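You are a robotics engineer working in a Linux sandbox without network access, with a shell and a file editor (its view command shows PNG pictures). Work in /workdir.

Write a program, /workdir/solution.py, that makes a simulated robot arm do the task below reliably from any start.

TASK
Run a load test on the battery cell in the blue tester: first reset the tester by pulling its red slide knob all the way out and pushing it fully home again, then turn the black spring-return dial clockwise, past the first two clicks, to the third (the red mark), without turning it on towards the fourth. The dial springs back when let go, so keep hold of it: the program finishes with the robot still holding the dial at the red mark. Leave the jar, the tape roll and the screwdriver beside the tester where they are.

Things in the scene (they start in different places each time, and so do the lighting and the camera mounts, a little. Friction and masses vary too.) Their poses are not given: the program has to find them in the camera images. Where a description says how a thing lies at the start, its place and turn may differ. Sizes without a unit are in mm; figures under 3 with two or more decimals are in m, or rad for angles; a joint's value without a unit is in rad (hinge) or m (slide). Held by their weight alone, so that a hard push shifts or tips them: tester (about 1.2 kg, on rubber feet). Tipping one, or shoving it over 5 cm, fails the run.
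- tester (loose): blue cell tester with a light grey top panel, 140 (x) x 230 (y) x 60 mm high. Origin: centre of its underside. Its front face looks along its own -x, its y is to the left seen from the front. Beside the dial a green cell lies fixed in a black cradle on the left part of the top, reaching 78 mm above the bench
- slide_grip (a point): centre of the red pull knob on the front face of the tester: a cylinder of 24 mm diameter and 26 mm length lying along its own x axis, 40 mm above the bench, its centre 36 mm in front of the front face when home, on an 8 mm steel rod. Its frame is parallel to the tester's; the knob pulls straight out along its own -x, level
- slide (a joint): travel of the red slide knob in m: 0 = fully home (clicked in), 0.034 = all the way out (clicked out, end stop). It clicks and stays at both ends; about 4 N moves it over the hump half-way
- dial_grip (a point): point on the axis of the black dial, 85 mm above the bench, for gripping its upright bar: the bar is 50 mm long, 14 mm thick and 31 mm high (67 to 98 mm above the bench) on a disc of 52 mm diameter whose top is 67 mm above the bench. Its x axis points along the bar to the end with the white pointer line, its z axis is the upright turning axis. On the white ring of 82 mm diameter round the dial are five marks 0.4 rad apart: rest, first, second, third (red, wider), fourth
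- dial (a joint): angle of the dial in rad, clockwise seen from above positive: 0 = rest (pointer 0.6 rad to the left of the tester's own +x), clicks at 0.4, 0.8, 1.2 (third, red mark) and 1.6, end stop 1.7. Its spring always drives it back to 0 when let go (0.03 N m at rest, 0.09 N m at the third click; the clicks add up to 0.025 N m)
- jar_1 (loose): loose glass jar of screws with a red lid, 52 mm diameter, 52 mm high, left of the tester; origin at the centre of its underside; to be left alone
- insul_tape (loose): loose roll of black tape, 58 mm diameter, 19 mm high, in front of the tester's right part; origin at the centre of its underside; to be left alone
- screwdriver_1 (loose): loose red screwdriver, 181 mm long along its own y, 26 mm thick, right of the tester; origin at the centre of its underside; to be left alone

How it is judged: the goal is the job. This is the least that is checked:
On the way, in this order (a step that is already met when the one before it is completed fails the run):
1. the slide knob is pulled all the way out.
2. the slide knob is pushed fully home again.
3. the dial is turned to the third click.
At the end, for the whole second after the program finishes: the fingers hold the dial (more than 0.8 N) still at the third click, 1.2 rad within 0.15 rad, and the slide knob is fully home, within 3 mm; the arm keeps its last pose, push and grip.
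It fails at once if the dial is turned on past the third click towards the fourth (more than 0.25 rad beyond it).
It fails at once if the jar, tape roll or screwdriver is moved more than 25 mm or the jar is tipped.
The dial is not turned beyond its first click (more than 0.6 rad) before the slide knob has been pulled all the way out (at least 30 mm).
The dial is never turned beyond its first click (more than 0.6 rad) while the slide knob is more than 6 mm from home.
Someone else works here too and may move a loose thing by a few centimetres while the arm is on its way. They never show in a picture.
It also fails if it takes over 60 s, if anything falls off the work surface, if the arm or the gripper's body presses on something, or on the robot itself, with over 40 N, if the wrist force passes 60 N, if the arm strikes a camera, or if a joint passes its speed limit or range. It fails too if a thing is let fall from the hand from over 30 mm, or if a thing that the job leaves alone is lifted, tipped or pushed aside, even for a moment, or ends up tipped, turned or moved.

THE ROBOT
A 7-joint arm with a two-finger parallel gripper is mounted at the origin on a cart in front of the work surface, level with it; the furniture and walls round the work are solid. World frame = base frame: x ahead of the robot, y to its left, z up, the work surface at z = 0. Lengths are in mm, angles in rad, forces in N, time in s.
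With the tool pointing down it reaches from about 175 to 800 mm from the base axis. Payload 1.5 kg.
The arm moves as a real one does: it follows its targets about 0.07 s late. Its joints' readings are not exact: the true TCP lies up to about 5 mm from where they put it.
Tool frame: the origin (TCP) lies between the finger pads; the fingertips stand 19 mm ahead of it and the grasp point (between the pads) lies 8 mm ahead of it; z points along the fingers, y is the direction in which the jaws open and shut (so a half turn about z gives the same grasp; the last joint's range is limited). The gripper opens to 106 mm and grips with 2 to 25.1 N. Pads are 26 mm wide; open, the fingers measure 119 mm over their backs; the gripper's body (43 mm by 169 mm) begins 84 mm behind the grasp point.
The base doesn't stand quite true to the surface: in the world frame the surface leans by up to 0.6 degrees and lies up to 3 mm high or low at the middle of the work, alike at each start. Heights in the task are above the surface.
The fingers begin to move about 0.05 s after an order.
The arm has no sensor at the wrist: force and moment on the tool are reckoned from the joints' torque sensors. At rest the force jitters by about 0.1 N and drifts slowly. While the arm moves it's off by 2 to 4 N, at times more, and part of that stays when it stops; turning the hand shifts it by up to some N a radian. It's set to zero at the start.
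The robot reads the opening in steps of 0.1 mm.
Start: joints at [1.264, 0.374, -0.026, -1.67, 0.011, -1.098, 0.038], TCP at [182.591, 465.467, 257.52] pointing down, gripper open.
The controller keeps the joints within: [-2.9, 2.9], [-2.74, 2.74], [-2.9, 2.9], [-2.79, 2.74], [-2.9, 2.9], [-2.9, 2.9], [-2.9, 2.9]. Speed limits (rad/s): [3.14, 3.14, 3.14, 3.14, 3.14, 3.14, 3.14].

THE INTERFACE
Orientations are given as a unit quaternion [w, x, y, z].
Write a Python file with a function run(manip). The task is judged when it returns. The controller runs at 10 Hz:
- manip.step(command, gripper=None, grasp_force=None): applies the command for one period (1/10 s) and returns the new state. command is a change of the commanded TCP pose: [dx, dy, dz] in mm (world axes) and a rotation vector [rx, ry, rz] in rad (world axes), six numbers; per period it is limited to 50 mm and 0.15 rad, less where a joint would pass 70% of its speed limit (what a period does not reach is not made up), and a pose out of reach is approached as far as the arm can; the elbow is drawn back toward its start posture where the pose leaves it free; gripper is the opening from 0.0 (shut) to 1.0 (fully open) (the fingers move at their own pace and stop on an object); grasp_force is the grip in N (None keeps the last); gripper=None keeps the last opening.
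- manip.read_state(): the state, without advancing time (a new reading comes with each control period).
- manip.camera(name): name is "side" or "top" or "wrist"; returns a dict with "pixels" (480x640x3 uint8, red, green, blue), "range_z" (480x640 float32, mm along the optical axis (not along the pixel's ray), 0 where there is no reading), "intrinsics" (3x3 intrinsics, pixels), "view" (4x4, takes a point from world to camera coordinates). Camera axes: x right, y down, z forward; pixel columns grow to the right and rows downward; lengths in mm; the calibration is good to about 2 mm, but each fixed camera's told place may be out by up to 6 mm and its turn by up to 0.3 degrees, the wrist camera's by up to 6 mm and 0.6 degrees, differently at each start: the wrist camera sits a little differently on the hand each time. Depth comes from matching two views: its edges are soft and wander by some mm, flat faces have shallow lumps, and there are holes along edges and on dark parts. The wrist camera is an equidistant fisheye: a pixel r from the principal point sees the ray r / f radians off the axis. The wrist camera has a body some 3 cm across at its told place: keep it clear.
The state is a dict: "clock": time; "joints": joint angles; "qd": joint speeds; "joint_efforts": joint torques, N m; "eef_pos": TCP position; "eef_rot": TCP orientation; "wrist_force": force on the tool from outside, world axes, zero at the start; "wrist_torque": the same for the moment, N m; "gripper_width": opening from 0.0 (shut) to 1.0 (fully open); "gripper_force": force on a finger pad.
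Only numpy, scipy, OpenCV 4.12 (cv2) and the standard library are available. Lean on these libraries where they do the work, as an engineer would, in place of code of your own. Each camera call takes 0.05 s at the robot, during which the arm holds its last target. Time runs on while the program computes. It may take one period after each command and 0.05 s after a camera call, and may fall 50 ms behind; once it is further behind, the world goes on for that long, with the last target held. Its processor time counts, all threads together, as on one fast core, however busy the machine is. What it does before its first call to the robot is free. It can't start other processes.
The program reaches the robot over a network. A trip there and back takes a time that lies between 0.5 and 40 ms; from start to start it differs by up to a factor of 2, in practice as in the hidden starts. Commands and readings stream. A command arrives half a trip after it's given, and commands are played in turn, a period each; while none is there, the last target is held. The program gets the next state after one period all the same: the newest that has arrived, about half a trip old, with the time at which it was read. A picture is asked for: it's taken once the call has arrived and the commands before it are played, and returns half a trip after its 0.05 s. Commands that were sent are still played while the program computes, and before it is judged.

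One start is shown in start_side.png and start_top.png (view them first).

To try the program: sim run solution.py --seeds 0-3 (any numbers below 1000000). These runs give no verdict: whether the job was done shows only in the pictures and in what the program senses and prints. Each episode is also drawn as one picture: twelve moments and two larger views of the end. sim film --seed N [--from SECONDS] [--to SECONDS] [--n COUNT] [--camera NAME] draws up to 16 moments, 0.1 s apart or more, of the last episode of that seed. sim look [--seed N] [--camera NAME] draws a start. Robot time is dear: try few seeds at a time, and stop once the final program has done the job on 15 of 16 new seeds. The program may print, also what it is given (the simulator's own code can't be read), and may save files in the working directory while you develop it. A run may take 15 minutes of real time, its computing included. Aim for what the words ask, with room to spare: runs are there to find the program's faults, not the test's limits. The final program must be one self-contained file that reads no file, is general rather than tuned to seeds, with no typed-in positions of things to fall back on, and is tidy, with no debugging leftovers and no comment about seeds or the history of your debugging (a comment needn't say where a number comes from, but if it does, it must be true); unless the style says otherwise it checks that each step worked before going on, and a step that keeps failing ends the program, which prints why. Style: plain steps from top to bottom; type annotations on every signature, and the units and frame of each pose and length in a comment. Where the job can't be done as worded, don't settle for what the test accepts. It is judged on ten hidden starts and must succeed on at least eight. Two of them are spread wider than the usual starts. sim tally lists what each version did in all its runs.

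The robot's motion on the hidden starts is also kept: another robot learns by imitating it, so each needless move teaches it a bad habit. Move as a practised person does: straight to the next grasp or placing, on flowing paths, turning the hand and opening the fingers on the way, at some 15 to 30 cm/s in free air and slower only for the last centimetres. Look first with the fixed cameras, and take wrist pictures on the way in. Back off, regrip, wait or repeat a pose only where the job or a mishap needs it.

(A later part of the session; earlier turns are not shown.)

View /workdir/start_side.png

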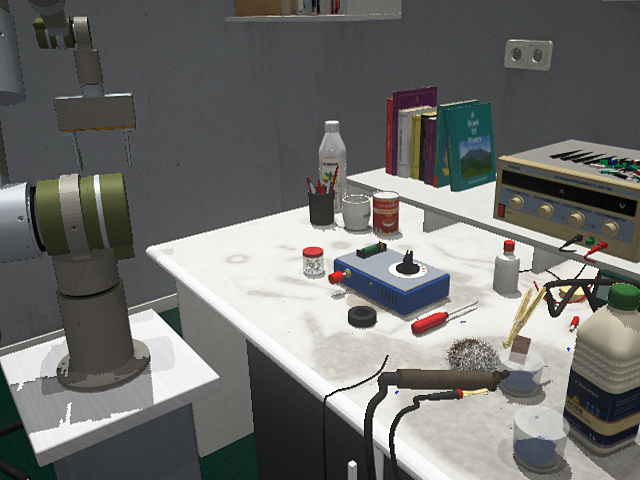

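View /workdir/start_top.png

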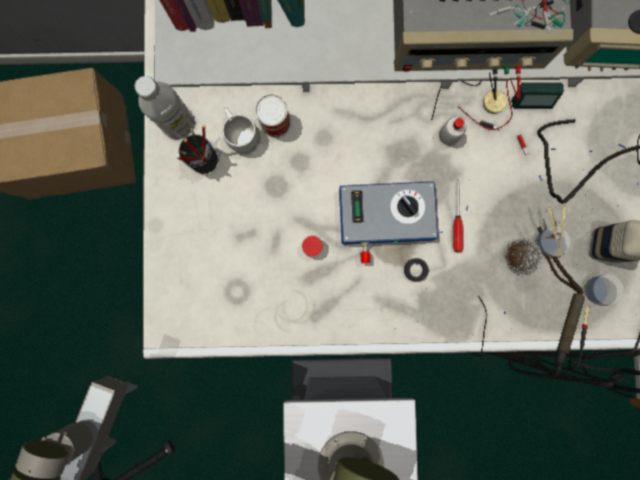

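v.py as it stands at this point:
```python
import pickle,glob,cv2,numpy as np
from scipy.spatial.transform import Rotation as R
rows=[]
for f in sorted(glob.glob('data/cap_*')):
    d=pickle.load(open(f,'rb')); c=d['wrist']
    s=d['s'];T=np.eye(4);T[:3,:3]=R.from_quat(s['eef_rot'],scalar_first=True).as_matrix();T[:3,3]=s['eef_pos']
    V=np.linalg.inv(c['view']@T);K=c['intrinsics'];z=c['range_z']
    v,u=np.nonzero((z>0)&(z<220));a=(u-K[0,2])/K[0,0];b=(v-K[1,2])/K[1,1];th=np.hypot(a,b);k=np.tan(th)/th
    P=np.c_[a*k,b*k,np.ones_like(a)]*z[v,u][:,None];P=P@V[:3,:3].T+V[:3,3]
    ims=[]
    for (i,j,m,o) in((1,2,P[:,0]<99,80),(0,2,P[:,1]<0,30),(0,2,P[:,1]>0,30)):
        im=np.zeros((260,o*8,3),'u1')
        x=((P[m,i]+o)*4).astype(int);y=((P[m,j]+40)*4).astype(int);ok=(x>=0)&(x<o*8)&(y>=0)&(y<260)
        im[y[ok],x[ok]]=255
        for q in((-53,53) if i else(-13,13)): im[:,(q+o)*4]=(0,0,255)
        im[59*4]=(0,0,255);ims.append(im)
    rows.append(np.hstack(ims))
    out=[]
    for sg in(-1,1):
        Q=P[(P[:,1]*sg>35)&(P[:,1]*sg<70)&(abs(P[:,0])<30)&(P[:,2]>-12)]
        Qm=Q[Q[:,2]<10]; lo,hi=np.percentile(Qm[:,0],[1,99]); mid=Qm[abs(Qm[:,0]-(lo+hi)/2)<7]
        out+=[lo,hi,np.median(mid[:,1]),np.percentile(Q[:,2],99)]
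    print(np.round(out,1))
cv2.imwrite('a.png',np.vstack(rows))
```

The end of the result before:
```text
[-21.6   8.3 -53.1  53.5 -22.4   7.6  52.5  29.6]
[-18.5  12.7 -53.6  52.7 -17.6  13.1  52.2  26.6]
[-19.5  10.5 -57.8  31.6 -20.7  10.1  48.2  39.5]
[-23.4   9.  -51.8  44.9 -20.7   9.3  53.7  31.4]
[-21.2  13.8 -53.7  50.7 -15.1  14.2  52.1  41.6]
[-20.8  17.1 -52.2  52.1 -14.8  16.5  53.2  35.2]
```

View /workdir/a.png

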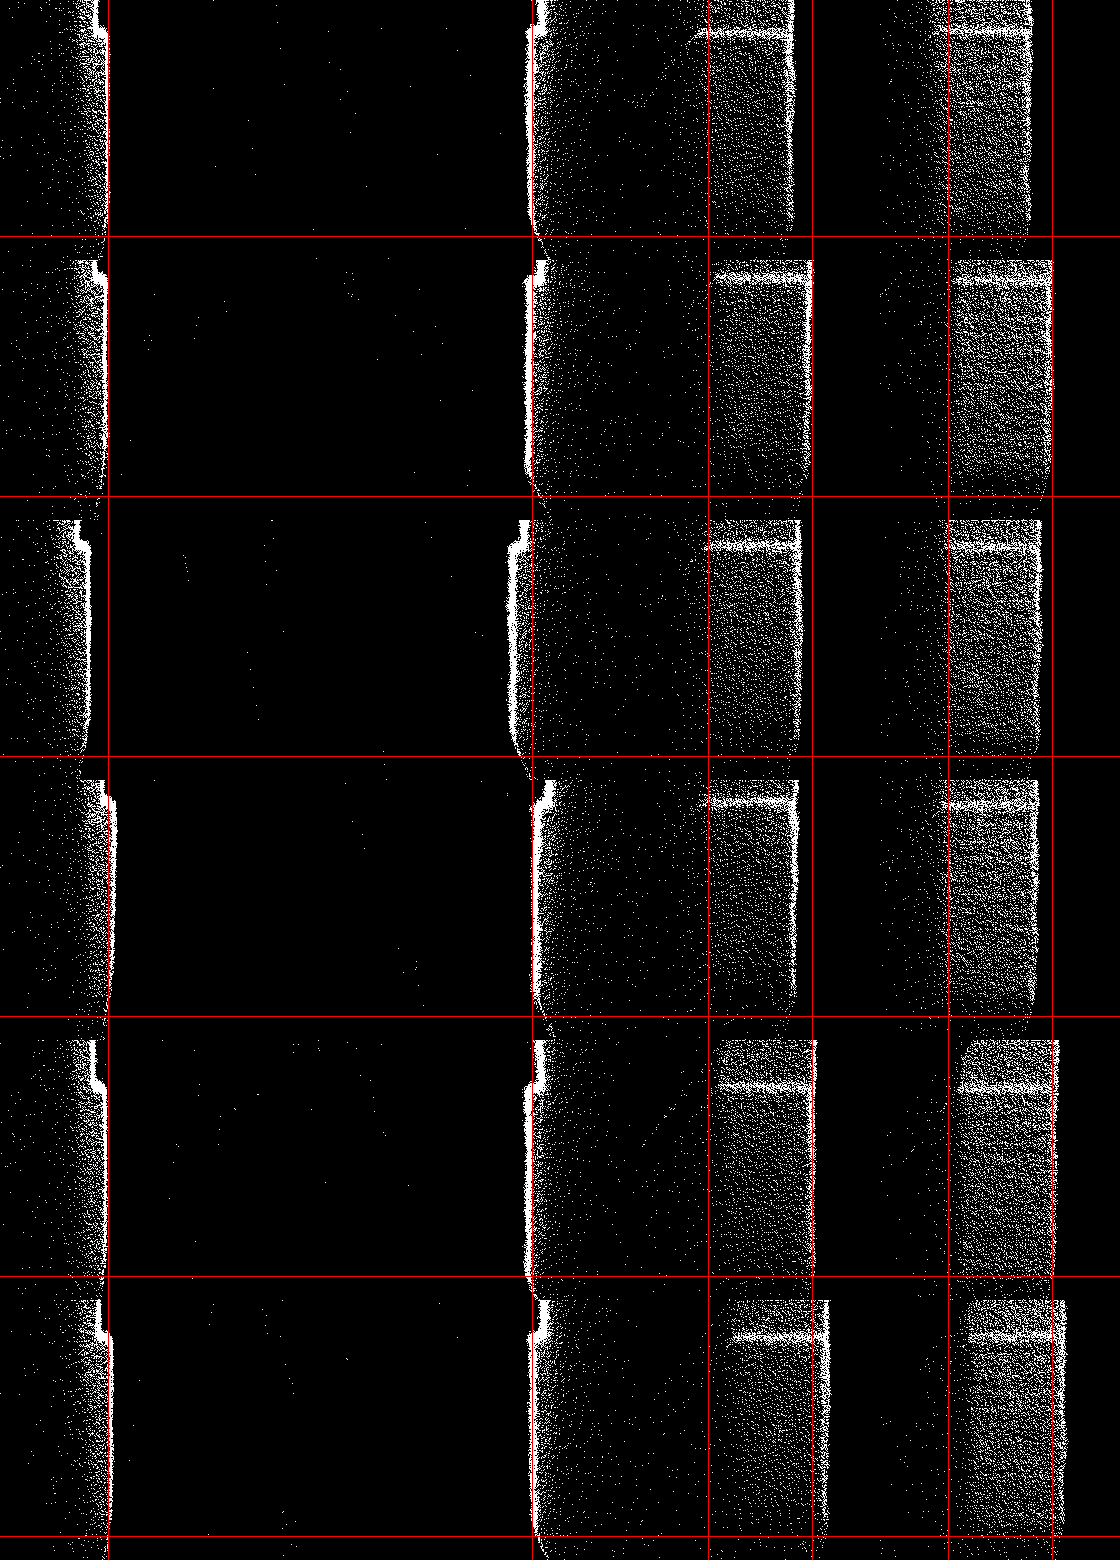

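```bash
cd /workdir; cat > cap2.py <<'E'
import numpy as np, pickle, time, os, cv2
from scipy.spatial.transform import Rotation as R
def cloud(c):
    K=c['intrinsics'];z=c['range_z'];v,u=np.indices(z.shape)
    P=np.dstack([(u-K[0,2])/K[0,0]*z,(v-K[1,2])/K[1,1]*z,z]);V=np.linalg.inv(c['view'])
    return P@V[:3,:3].T+V[:3,3]
def find(c):
    P=cloud(c);ok=c['range_z']>0;im=c['pixels'].astype(int)
    m=(ok&(P[...,2]>42)&(P[...,2]<115)).astype('u1')
    m=cv2.morphologyEx(m,cv2.MORPH_CLOSE,np.ones((3,3)));m=cv2.morphologyEx(m,cv2.MORPH_OPEN,cv2.getStructuringElement(2,(13,13)))
    n,l=cv2.connectedComponents(m);best=None
    for i in range(1,n):
        Q=P[(l==i)&ok&(P[...,2]>42)];ce,(w,h),a=cv2.minAreaRect(Q[:,:2].astype('f4'))
        e=abs(min(w,h)-140)+abs(max(w,h)-230)
        if best is None or e<best[0]: best=(e,ce,(np.radians(a+(90 if w>h else 0))+np.pi/2)%np.pi-np.pi/2,np.median(Q[:,2]))
    return best
def run(manip):
    s=manip.read_state();log=[];pics=[]
    top=manip.camera('top');w0=manip.camera('wrist');s0=s
    e,ce,yaw,zt=find(top);print(e,ce,yaw,zt)
    r=R.from_quat(s['eef_rot'],scalar_first=True);x=r.as_matrix()[:,0]
    cur=np.r_[s['eef_pos'],np.arctan2(x[1],x[0])]
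    def T(x,y,z,a=0): return np.array([ce[0]+x*np.cos(yaw)-y*np.sin(yaw),ce[1]+x*np.sin(yaw)+y*np.cos(yaw),z,yaw+a])
    def go(g,n,grip=None,shots=(),guard=None):
        nonlocal cur;a=cur.copy()
        for i in range(1,n+1):
            t=i/n;p=a+(g-a)*(3*t*t-2*t**3 if guard is None else t);d=p-cur;cur=p
            s=manip.step([*d[:3],0,0,d[3]],gripper=grip);log.append((cur.copy(),s))
            if i in shots: pics.append((manip.camera('wrist'),s,manip.read_state()))
            if guard is not None and s['wrist_force'][2]>guard: break
    go(T(-106,60,160),26,0.5,(20,23,26));go(cur,3,shots=(3,))
    go(T(-106,60,100),6,shots=(3,));go(cur,3,shots=(3,))
    go(T(-106,60,160),6);go(T(10,-45,160,.6),10,shots=(7,));go(cur,3,shots=(3,))
    go(T(10,-45,135,.6),5);go(cur,3,shots=(3,))
    go(T(-170,70,140),12);go(T(-170,70,34),10);go(cur,4,shots=(4,))
    go(T(-170,70,5),58,guard=log[-1][1]['wrist_force'][2]+5);go(cur,3,shots=(3,))
    pickle.dump(dict(top=top,w0=w0,s0=s0,log=log,pics=pics,est=(ce,yaw)),open('data/fly_%d.pkl'%(time.time()*1000),'wb'))
E
sim run cap2.py --seeds 0-2
cat > v.py <<'E'
import pickle,glob,cv2,numpy as np
np.set_printoptions(suppress=True,linewidth=200,precision=2)
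d=pickle.load(open(sorted(glob.glob('data/fly*'))[0],'rb'))
for c,s in d['log'][:45]+d['log'][-25:]: print(round(s['clock'],3),c,s['eef_pos']-c[:3],s['wrist_force'],round(s['gripper_width']*106,1),s['joints'])
ims=[p[0]['pixels'][...,::-1] for p in d['pics'][:9]]
cv2.imwrite('a.png',np.vstack([np.hstack(ims[i:i+3]) for i in(0,3,6)]))
E
python3 v.py
```

View /workdir/a.png

```text
seed 0: ran (14.97 s)
  peaks (forces smoothed over 0.04 s; joint_speed as a share of its limit): {'wrist_N': 9.77, 'joint_speed': 0.34}
  printed:
    11.65447998046875 (641.451416015625, -76.05679321289062) -0.4413069647567962 64.58957591220769
seed 1: ran (14.97 s)
  peaks (forces smoothed over 0.04 s; joint_speed as a share of its limit): {'wrist_N': 9.56, 'joint_speed': 0.33}
  printed:
    9.48321533203125 (595.7079467773438, 62.55982208251953) -0.014378273567283273 63.60424691564617
seed 2: ran (14.97 s)
  peaks (forces smoothed over 0.04 s; joint_speed as a share of its limit): {'wrist_N': 9.74, 'joint_speed': 0.35}
  printed:
    8.460403442382812 (644.2854614257812, -54.21119689941406) -0.5701609514650263 64.79257447003226
seed 0 drawn, picture: /workdir/pics/film_9_0.png
seed 1 drawn, picture: /workdir/pics/film_9_1.png
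seed 2 drawn, picture: /workdir/pics/film_9_2.png
3 run
0.2 [182.97 464.28 256.92   1.19] [-1.22  1.51  0.52] [-0.29 -0.13 -0.38] 101.1 [ 1.26  0.37 -0.03 -1.67  0.01 -1.1   0.04]
0.3 [186.83 460.   255.7    1.18] [-2.39  4.28  1.71] [-0.56  1.78  0.25] 81.8 [ 1.26  0.37 -0.03 -1.67  0.01 -1.09  0.04]
0.4 [193.02 453.16 253.76   1.15] [-3.08  4.64  1.72] [ 0.18  1.74 -0.11] 60.4 [ 1.25  0.37 -0.04 -1.68  0.02 -1.09  0.04]
0.5 [201.32 443.98 251.14   1.12] [-4.    5.55  1.97] [-0.3   1.99  0.61] 53.9 [ 1.24  0.37 -0.05 -1.7   0.02 -1.08  0.05]
0.6 [211.51 432.71 247.93   1.08] [-4.79  6.39  2.24] [ 0.27  0.39 -0.61] 53.1 [ 1.23  0.36 -0.07 -1.71  0.03 -1.07  0.05]
0.7 [223.4  419.56 244.18   1.03] [-5.59  7.25  2.5 ] [-0.42  0.37 -1.11] 53.0 [ 1.21  0.36 -0.08 -1.73  0.03 -1.05  0.06]
0.8 [236.76 404.79 239.98   0.98] [-6.32  8.05  2.74] [-1.46  1.21 -0.79] 53.0 [ 1.19  0.36 -0.1  -1.75  0.04 -1.04  0.06]
0.9 [251.38 388.62 235.37   0.92] [-6.97  8.76  2.94] [-0.84  2.18  0.7 ] 53.0 [ 1.16  0.35 -0.12 -1.77  0.05 -1.02  0.07]
1.0 [267.06 371.28 230.43   0.86] [-7.55  9.37  3.2 ] [-1.74  1.5   1.32] 53.0 [ 1.13  0.35 -0.14 -1.79  0.06 -1.    0.07]
1.1 [283.58 353.   225.22   0.8 ] [-7.89  9.99  4.16] [-0.57 -0.35 -0.02] 53.0 [ 1.1   0.35 -0.16 -1.8   0.07 -0.99  0.08]
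1.2 [300.74 334.03 219.82   0.73] [-8.31 10.36  4.29] [-1.12  1.26  1.11] 53.0 [ 1.06  0.36 -0.18 -1.82  0.08 -0.97  0.08]
1.3 [318.32 314.59 214.28   0.66] [-8.52 10.64  4.39] [-1.75  1.08  2.  ] 53.0 [ 1.02  0.37 -0.2  -1.82  0.09 -0.96  0.08]
1.4 [336.11 294.92 208.67   0.59] [-8.64 10.76  4.41] [-1.64 -0.72  1.58] 53.0 [ 0.98  0.38 -0.22 -1.83  0.1  -0.94  0.08]
1.5 [353.9  275.24 203.07   0.52] [-8.63 10.74  4.37] [-2.   -0.15  0.71] 53.0 [ 0.93  0.39 -0.24 -1.83  0.11 -0.93  0.08]
1.6 [371.47 255.8  197.53   0.45] [-9.17 10.01  3.79] [-1.22  0.59 -0.58] 53.0 [ 0.88  0.41 -0.25 -1.83  0.12 -0.92  0.08]
1.7 [388.63 236.83 192.12   0.39] [-9.45  9.33  3.27] [-2.07  0.02 -0.14] 53.0 [ 0.83  0.42 -0.26 -1.83  0.14 -0.91  0.08]
1.8 [405.15 218.56 186.92   0.32] [-9.08  9.01  3.13] [-3.97  0.76 -0.68] 53.0 [ 0.78  0.44 -0.27 -1.82  0.15 -0.9   0.08]
1.9 [420.83 201.22 181.98   0.26] [-8.64  8.44  2.87] [-2.21 -0.63  0.16] 53.0 [ 0.73  0.46 -0.28 -1.81  0.16 -0.89  0.09]
2.0 [435.46 185.04 177.37   0.2 ] [-8.07  7.74  2.57] [-2.58  0.82  1.88] 53.0 [ 0.68  0.48 -0.28 -1.79  0.17 -0.89  0.09]
2.1 [448.82 170.27 173.16   0.15] [-7.37  6.89  2.22] [-3.16  0.51 -1.11] 53.0 [ 0.63  0.5  -0.28 -1.78  0.17 -0.89  0.1 ]
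2.25 [460.7  157.13 169.42   0.1 ] [-7.76  7.96  2.42] [-5.46  3.   -0.55] 53.0 [ 0.6   0.52 -0.28 -1.76  0.18 -0.89  0.11]
2.35 [470.89 145.85 166.2    0.06] [-5.45  5.14  1.97] [-3.22  0.43 -1.55] 53.0 [ 0.56  0.54 -0.28 -1.74  0.18 -0.89  0.12]
2.45 [479.19 136.67 163.59   0.03] [-4.15  4.17  1.57] [-3.64  2.49 -0.7 ] 53.0 [ 0.53  0.55 -0.28 -1.73  0.18 -0.89  0.13]
2.6 [485.38 129.83 161.64   0.01] [-3.81  4.11  1.37] [-5.97  2.65 -1.03] 53.0 [ 0.51  0.56 -0.27 -1.72  0.18 -0.89  0.14]
2.7 [489.25 125.56 160.42  -0.01] [-1.54  2.36  0.68] [-4.69  1.47 -0.89] 53.0 [ 0.49  0.57 -0.26 -1.71  0.18 -0.89  0.15]
2.8 [490.58 124.08 160.    -0.01] [ 0.11 -0.12  0.23] [-4.63  2.18 -1.46] 53.0 [ 0.47  0.57 -0.26 -1.71  0.18 -0.89  0.15]
2.958 [490.58 124.08 160.    -0.01] [ 0.77  0.07 -0.31] [-5.73  2.01 -1.04] 53.0 [ 0.47  0.57 -0.25 -1.71  0.17 -0.89  0.16]
3.058 [490.58 124.08 160.    -0.01] [1.87 0.62 0.24] [-4.71  2.07 -0.43] 53.0 [ 0.46  0.57 -0.24 -1.71  0.17 -0.89  0.17]
3.158 [490.58 124.08 160.    -0.01] [1.45 0.19 0.25] [-4.83  2.09 -0.94] 53.0 [ 0.46  0.56 -0.23 -1.71  0.16 -0.89  0.17]
3.308 [490.58 124.08 155.56  -0.01] [1.84 0.12 3.77] [-5.03  2.26 -0.27] 53.0 [ 0.45  0.56 -0.23 -1.72  0.16 -0.88  0.17]
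3.408 [490.58 124.08 144.44  -0.01] [2.26 0.09 8.46] [-4.76  1.77  1.53] 53.0 [ 0.44  0.57 -0.22 -1.72  0.15 -0.86  0.18]
3.508 [490.58 124.08 130.    -0.01] [ 1.26 -0.11  8.91] [-3.68  2.66 -0.48] 53.0 [ 0.44  0.58 -0.21 -1.74  0.15 -0.83  0.18]
3.658 [490.58 124.08 115.56  -0.01] [ 1.77 -0.38  9.39] [-3.28  1.98  0.71] 53.0 [ 0.43  0.6  -0.2  -1.75  0.15 -0.8   0.17]
3.758 [490.58 124.08 104.44  -0.01] [ 0.87 -0.48  6.14] [-4.03  2.86 -3.39] 53.0 [ 0.42  0.62 -0.19 -1.76  0.15 -0.77  0.17]
3.858 [490.58 124.08 100.    -0.01] [ 0.24 -0.15  1.38] [-4.09  2.96 -2.3 ] 53.0 [ 0.42  0.64 -0.18 -1.77  0.15 -0.75  0.17]
3.958 [490.58 124.08 100.    -0.01] [ 0.83 -0.29 -0.42] [-4.18  2.81 -0.76] 53.0 [ 0.41  0.64 -0.17 -1.77  0.15 -0.74  0.18]
4.058 [490.58 124.08 100.    -0.01] [ 1.09 -0.31 -0.25] [-4.24  2.85 -0.96] 53.0 [ 0.41  0.64 -0.17 -1.78  0.15 -0.74  0.18]
4.158 [490.58 124.08 100.    -0.01] [ 1.08 -0.24  0.03] [-4.38  2.79 -1.08] 53.0 [ 0.41  0.63 -0.16 -1.78  0.14 -0.74  0.18]
4.308 [490.58 124.08 104.44  -0.01] [ 0.63 -0.32 -3.24] [-4.16  2.96 -1.99] 53.0 [ 0.4   0.63 -0.16 -1.78  0.14 -0.74  0.19]
4.408 [490.58 124.08 115.56  -0.01] [-1.02 -0.84 -7.72] [-5.46  2.47 -2.57] 53.0 [ 0.4   0.62 -0.16 -1.78  0.13 -0.76  0.19]
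4.508 [490.58 124.08 130.    -0.01] [ 0.21 -0.66 -8.34] [-3.9   0.01 -2.22] 53.0 [ 0.4   0.6  -0.15 -1.77  0.12 -0.79  0.2 ]
4.608 [490.58 124.08 144.44  -0.01] [ 0.7  -0.57 -7.46] [-4.57  0.78 -0.07] 53.0 [ 0.4   0.57 -0.15 -1.76  0.11 -0.82  0.21]
4.708 [490.58 124.08 155.56  -0.01] [ 0.97 -0.49 -4.91] [-4.04  1.09 -0.85] 53.0 [ 0.4   0.55 -0.15 -1.75  0.11 -0.85  0.22]
4.808 [490.58 124.08 160.    -0.01] [ 1.41 -0.35 -0.77] [-3.46  1.78  0.96] 53.0 [ 0.4   0.54 -0.15 -1.74  0.1  -0.87  0.22]
4.908 [493.79 121.09 160.     0.  ] [-1.4   2.39  0.84] [-4.3   1.45  0.78] 53.0 [ 0.39  0.53 -0.14 -1.74  0.1  -0.88  0.21]
11.208 [426.73 135.    26.5   -0.01] [ 0.97 -0.29  0.45] [-2.52  0.58  0.89] 53.0 [ 0.42  0.68 -0.08 -2.    0.12 -0.47  0.27]
11.308 [426.73 135.    26.    -0.01] [ 0.97 -0.28  0.45] [-2.53  0.34  0.54] 53.0 [ 0.42  0.68 -0.08 -2.    0.11 -0.47  0.27]
11.408 [426.73 135.    25.5   -0.01] [ 0.97 -0.28  0.45] [-2.3   0.43  0.63] 53.0 [ 0.42  0.68 -0.08 -2.    0.11 -0.47  0.27]
11.508 [426.73 135.    25.    -0.01] [ 0.97 -0.28  0.45] [-2.06  0.19  0.71] 53.0 [ 0.42  0.68 -0.08 -2.    0.11 -0.46  0.27]
11.608 [426.73 135.    24.5   -0.01] [ 0.97 -0.29  0.45] [-2.33  0.39  0.68] 53.0 [ 0.42  0.68 -0.08 -2.    0.11 -0.46  0.27]
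11.708 [426.73 135.    24.    -0.01] [ 0.97 -0.28  0.45] [-2.25  0.08  0.38] 53.0 [ 0.42  0.68 -0.08 -2.    0.11 -0.46  0.27]
11.808 [426.73 135.    23.5   -0.01] [ 0.97 -0.29  0.45] [-2.59  0.05  0.08] 53.0 [ 0.42  0.68 -0.08 -2.    0.11 -0.46  0.27]
11.908 [426.73 135.    23.    -0.01] [ 0.97 -0.29  0.45] [-2.31 -0.09  0.18] 53.0 [ 0.42  0.68 -0.08 -2.    0.11 -0.46  0.27]
12.008 [426.73 135.    22.5   -0.01] [ 0.97 -0.28  0.45] [-2.29 -0.45  0.3 ] 53.0 [ 0.42  0.68 -0.08 -2.    0.11 -0.46  0.27]
12.108 [426.73 135.    22.    -0.01] [ 0.97 -0.28  0.45] [-2.46 -0.69  0.37] 53.0 [ 0.42  0.69 -0.08 -2.    0.11 -0.46  0.27]
12.208 [426.73 135.    21.5   -0.01] [ 0.97 -0.28  0.45] [-2.33 -0.29  0.35] 53.0 [ 0.42  0.69 -0.08 -2.    0.11 -0.46  0.27]
12.308 [426.73 135.    21.    -0.01] [ 0.97 -0.28  0.45] [-2.44 -0.29  0.69] 53.0 [ 0.41  0.69 -0.08 -2.    0.11 -0.45  0.27]
12.408 [426.73 135.    20.5   -0.01] [ 0.97 -0.28  0.45] [-2.67 -0.56  0.76] 53.0 [ 0.41  0.69 -0.08 -2.    0.11 -0.45  0.27]
12.508 [426.73 135.    20.    -0.01] [ 0.97 -0.28  0.45] [-2.66 -0.34  1.2 ] 53.0 [ 0.41  0.69 -0.08 -2.    0.11 -0.45  0.27]
12.608 [426.73 135.    19.5   -0.01] [ 0.97 -0.28  0.45] [-2.83  0.    1.45] 53.0 [ 0.41  0.69 -0.08 -2.    0.11 -0.45  0.27]
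12.708 [426.73 135.    19.    -0.01] [ 0.97 -0.28  0.45] [-2.87  0.01  1.69] 53.0 [ 0.41  0.69 -0.08 -2.    0.11 -0.45  0.27]
12.808 [426.73 135.    18.5   -0.01] [ 0.97 -0.28  0.45] [-3.35  0.25  1.46] 53.0 [ 0.41  0.69 -0.07 -2.    0.11 -0.45  0.27]
12.908 [426.73 135.    18.    -0.01] [ 0.97 -0.28  0.45] [-3.06  0.11  1.17] 53.0 [ 0.41  0.69 -0.07 -2.    0.11 -0.45  0.27]
13.008 [426.73 135.    17.5   -0.01] [ 0.97 -0.28  0.45] [-3.11 -0.31  1.52] 53.0 [ 0.41  0.69 -0.07 -2.01  0.11 -0.45  0.27]
13.108 [426.73 135.    17.    -0.01] [ 0.97 -0.28  0.45] [-3.1   0.05  1.54] 53.0 [ 0.41  0.7  -0.07 -2.01  0.11 -0.44  0.27]
13.208 [426.73 135.    16.5   -0.01] [ 0.98 -0.29  0.64] [-3.89 -0.16  4.88] 53.0 [ 0.41  0.7  -0.07 -2.01  0.11 -0.44  0.27]
13.308 [426.73 135.    16.    -0.01] [ 1.01 -0.29  1.11] [-4.73 -0.03  8.66] 53.0 [ 0.41  0.7  -0.07 -2.01  0.11 -0.44  0.27]
13.408 [426.73 135.    16.    -0.01] [ 1.02 -0.28  1.1 ] [-5.22 -0.09 10.34] 53.0 [ 0.41  0.7  -0.07 -2.01  0.11 -0.44  0.27]
13.508 [426.73 135.    16.    -0.01] [ 1.02 -0.29  1.09] [-5.28  0.1  10.84] 53.0 [ 0.41  0.7  -0.07 -2.01  0.11 -0.44  0.27]
13.608 [426.73 135.    16.    -0.01] [ 1.02 -0.29  1.09] [-4.99  0.06 10.92] 53.0 [ 0.41  0.7  -0.07 -2.01  0.11 -0.44  0.27]
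```

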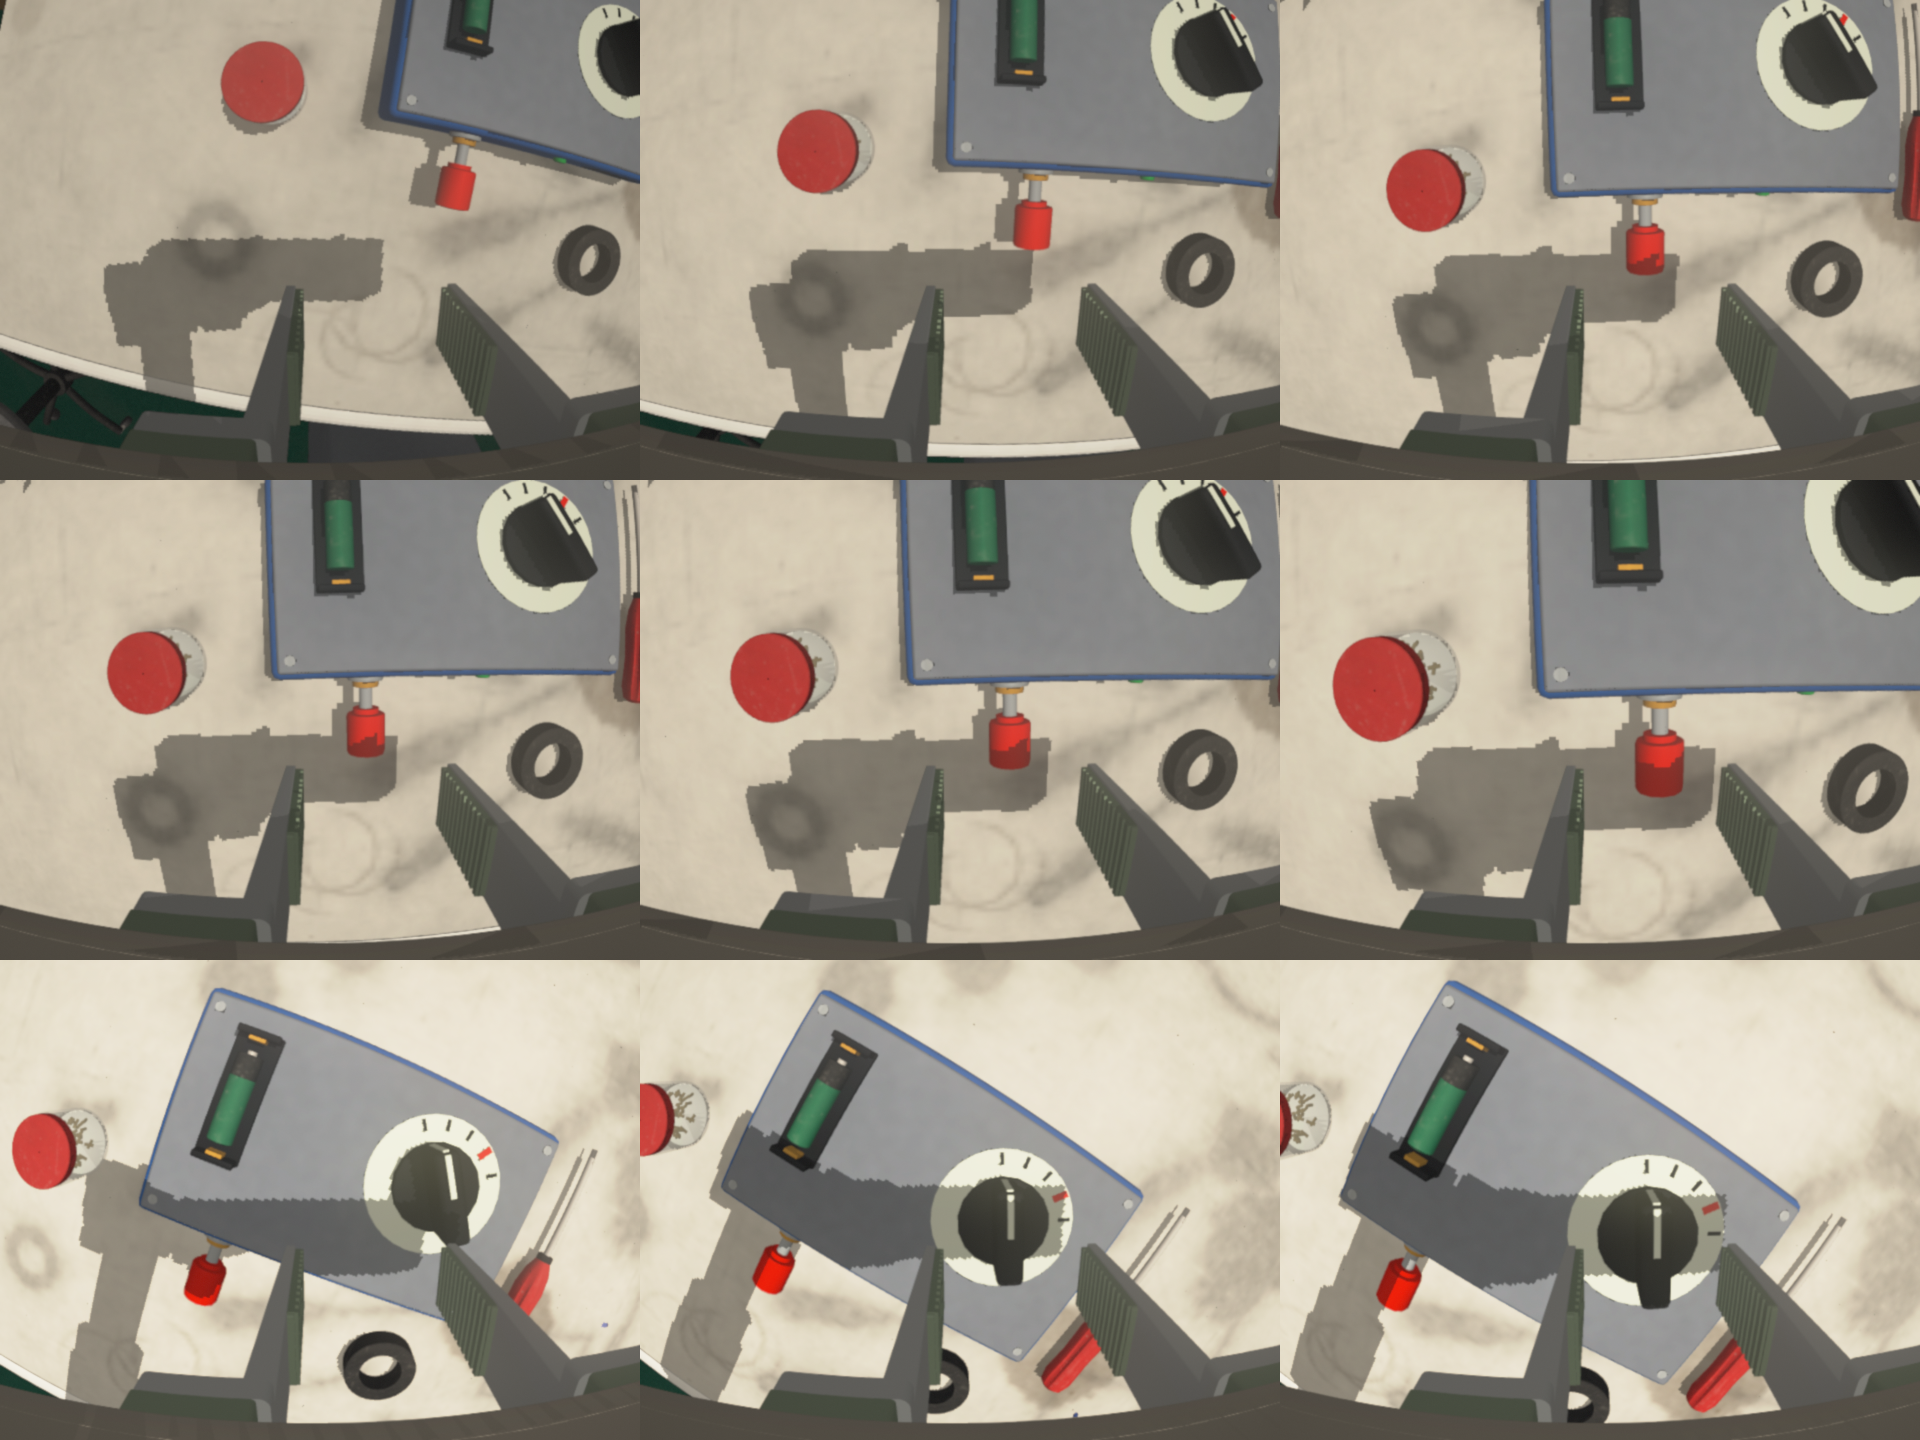

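```bash
cd /workdir; cat > v.py <<'E'
import pickle,glob,cv2,numpy as np
from scipy.spatial.transform import Rotation as R
np.set_printoptions(suppress=True,linewidth=200,precision=2)
def TT(s):
    T=np.eye(4);T[:3,:3]=R.from_quat(s['eef_rot'],scalar_first=True).as_matrix();T[:3,3]=s['eef_pos'];return T
def cl(c,V,zmax=900):
    K=c['intrinsics'];z=c['range_z']
    v,u=np.nonzero((z>0)&(z<zmax));a=(u-K[0,2])/K[0,0];b=(v-K[1,2])/K[1,1];th=np.hypot(a,b);k=np.tan(th)/th
    P=np.c_[a*k,b*k,np.ones_like(a)]*z[v,u][:,None];return P@V[:3,:3].T+V[:3,3]
def mode(x,w=0.7):
    h,e=np.histogram(x,np.arange(x.min(),x.max(),0.2));from scipy.ndimage import gaussian_filter1d as g
    return e[np.argmax(g(h*1.,w/0.2))]+.1
def cal(c,H):
    P=cl(c,H,220);o=[]
    for sg in(-1,1):
        Q=P[(P[:,1]*sg>40)&(P[:,1]*sg<68)&(abs(P[:,0])<25)&(P[:,2]>-20)&(P[:,2]<8)]
        x=mode(Q[:,0]);M=Q[abs(Q[:,0]-(x-13))<7];y=np.median(M[:,1])
        S=P[(abs(P[:,0]-(x-13))<8)&(abs(P[:,1]-y)<5)&(P[:,2]>-45)&(P[:,2]<-20)]
        o.append([x,y,mode(S[:,2])])
    return np.array(o)
for f in sorted(glob.glob('data/cap_*')):
    d=pickle.load(open(f,'rb'));H=np.linalg.inv(d['wrist']['view']@TT(d['s']));print(cal(d['wrist'],H).ravel())
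rows=[]
for f in sorted(glob.glob('data/fly*')):
    d=pickle.load(open(f,'rb'));H=np.linalg.inv(d['w0']['view']@TT(d['s0']));o=cal(d['w0'],H);print(o.ravel())
    P=cl(d['pics'][-1][0],H);Q=P[(abs(P[:,1])<18)&(P[:,0]>-15)&(P[:,0]<25)&(P[:,2]>0)];print(' bench at touch, tool z',np.median(Q[:,2]), 'step rel tip',o[:,2].mean()-np.median(Q[:,2])+19,d['pics'][-1][1]['eef_pos'],d['pics'][-1][1]['wrist_force'])
    off=o.mean(0)-[13,0,-33];ce,yaw=d['est'];ims=[]
    for i,(c,s,s2) in enumerate(d['pics'][:9]):
        T=np.linalg.inv(c['view'])@np.linalg.inv(H);Hc=H.copy();Hc[:3,3]-=off;V=T@Hc
        P=cl(c,V);A=R.from_euler('z',yaw).as_matrix();L=(P-[*ce,0])@A
        Q=L[(abs(L[:,0])<60)&(abs(L[:,1])<105)&(abs(L[:,2]-60)<12)];z=np.median(Q[:,2]);Q=Q[abs(Q[:,2]-z)<3]
        print('  ',i,T[:3,3]-s['eef_pos'],z,np.linalg.lstsq(np.c_[Q[:,:2]/100,np.ones(len(Q))],Q[:,2])[0])
        if i in(0,3,5,8):
            x,y=np.meshgrid(np.arange(90,-140,-.6),np.arange(135,-135,-.6),indexing='ij');G=np.dstack([x,y,z+0*x])@A.T+[*ce,0];G=(G-V[:3,3])@V[:3,:3]
            r=np.hypot(G[...,0],G[...,1]);k=np.arctan2(r,G[...,2])/r;K=c['intrinsics']
            ims.append(cv2.remap(c['pixels'][...,::-1],(G[...,0]*k*K[0,0]+K[0,2]).astype('f4'),(G[...,1]*k*K[0,0]+K[1,2]).astype('f4'),1))
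    rows.append(np.hstack(ims))
im=np.vstack(rows);cv2.imwrite('a.png',im)
f=im.astype(float)+8;cv2.imwrite('b.png',np.clip(np.log(f[...,0]/f[...,2])*200+60,0,255))
E
python3 v.py
```

View /workdir/a.png

View /workdir/b.png

```text
[  7.51 -53.14 -31.85   7.07  52.51 -32.29]
[ 11.84 -53.69 -35.48  11.89  52.27 -34.88]
[  9.62 -57.84 -33.49   9.09  48.21 -33.29]
[  8.41 -51.69 -34.65   8.69  53.78 -33.69]
[ 13.06 -53.65 -28.3   13.19  52.19 -27.89]
[ 16.32 -52.22 -30.64  15.34  53.19 -30.88]
[  9.46 -57.78 -33.49   9.11  48.28 -33.3 ]
 bench at touch, tool z 18.92727204930837 step rel tip -33.320633985804854 [427.75 134.71  17.09] [-4.99  0.06 10.92]
   0 [-0.01  0.01 -0.01] 56.788110312762306 [ 0.05  0.39 56.61]
   1 [-0.01  0.01 -0.01] 57.134686409878405 [ 0.02  0.55 56.97]
   2 [ 0.03 -0.03 -0.06] 57.352895892985025 [-0.03  0.64 57.17]
   3 [-0.    0.01 -0.01] 57.36864250193073 [-0.05  0.65 57.18]
   4 [-0.01  0.01 -0.01] 57.50145666016214 [ 0.02  0.63 57.31]
   5 [-0.01  0.01 -0.01] 57.78337228879325 [ 0.11  0.52 57.57]
   6 [-0.01  0.   -0.01] 58.41299931251216 [-0.19  0.6  58.25]
   7 [-0.01  0.   -0.01] 58.809458771123666 [-0.18  0.63 58.67]
   8 [-0.01  0.   -0.01] 58.91785874041016 [-0.17  0.6  58.78]
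[  8.41 -51.71 -34.7    8.8   54.03 -33.67]
 bench at touch, tool z 18.15416511425269 step rel tip -33.33777234226745 [518.69  59.55  17.36] [ 1.52 -6.09  9.31]
   0 [-0.01  0.01 -0.01] 56.092297611303906 [-0.06  1.04 55.77]
   1 [-0.    0.01 -0.01] 56.835338897144084 [-0.19  1.33 56.48]
   2 [-0.    0.01 -0.01] 57.19917632314723 [-0.31  1.4  56.82]
   3 [-0.    0.01 -0.01] 57.19380536001492 [-0.29  1.4  56.82]
   4 [-0.    0.01 -0.01] 57.32303907688549 [-0.28  1.37 56.92]
   5 [-0.    0.01 -0.01] 57.692936572461036 [-0.1   1.27 57.17]
   6 [-0.01  0.01 -0.01] 58.63926640443833 [-0.77  1.31 58.36]
   7 [-0.01  0.   -0.01] 59.22407299085691 [-0.82  1.29 59.02]
   8 [-0.01  0.01 -0.01] 59.28543909818407 [-0.84  1.26 59.09]
[  7.58 -52.9  -32.01   6.42  52.55 -32.3 ]
 bench at touch, tool z 20.219232491291166 step rel tip -33.37332182541496 [540.    96.17  17.43] [-4.3  -3.24  9.42]
   0 [-0.    0.01 -0.01] 57.920470106258904 [ 0.56 -0.1  58.07]
   1 [-0.    0.01 -0.01] 57.960836413337404 [-0.05  0.07 57.86]
   2 [ 0.    0.01 -0.01] 58.01149836048353 [-0.16  0.12 57.9 ]
   3 [ 0.    0.01 -0.01] 58.0184119896272 [-0.19  0.1  57.91]
   4 [ 0.    0.01 -0.01] 58.086440267956775 [-0.15  0.12 57.98]
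   5 [ 0.    0.01 -0.01] 58.23623934081084 [-0.01 -0.01 58.15]
   6 [-0.    0.01 -0.01] 58.55596414763626 [-0.23  0.24 58.45]
   7 [-0.01  0.01 -0.01] 58.721034968622206 [-0.06  0.34 58.61]
   8 [-0.01  0.01 -0.01] 58.755795083361775 [-0.09  0.33 58.64]
[ WARN:0@2.796] global loadsave.cpp:1063 imwrite_ Unsupported depth image for selected encoder is fallbacked to CV_8U.
```

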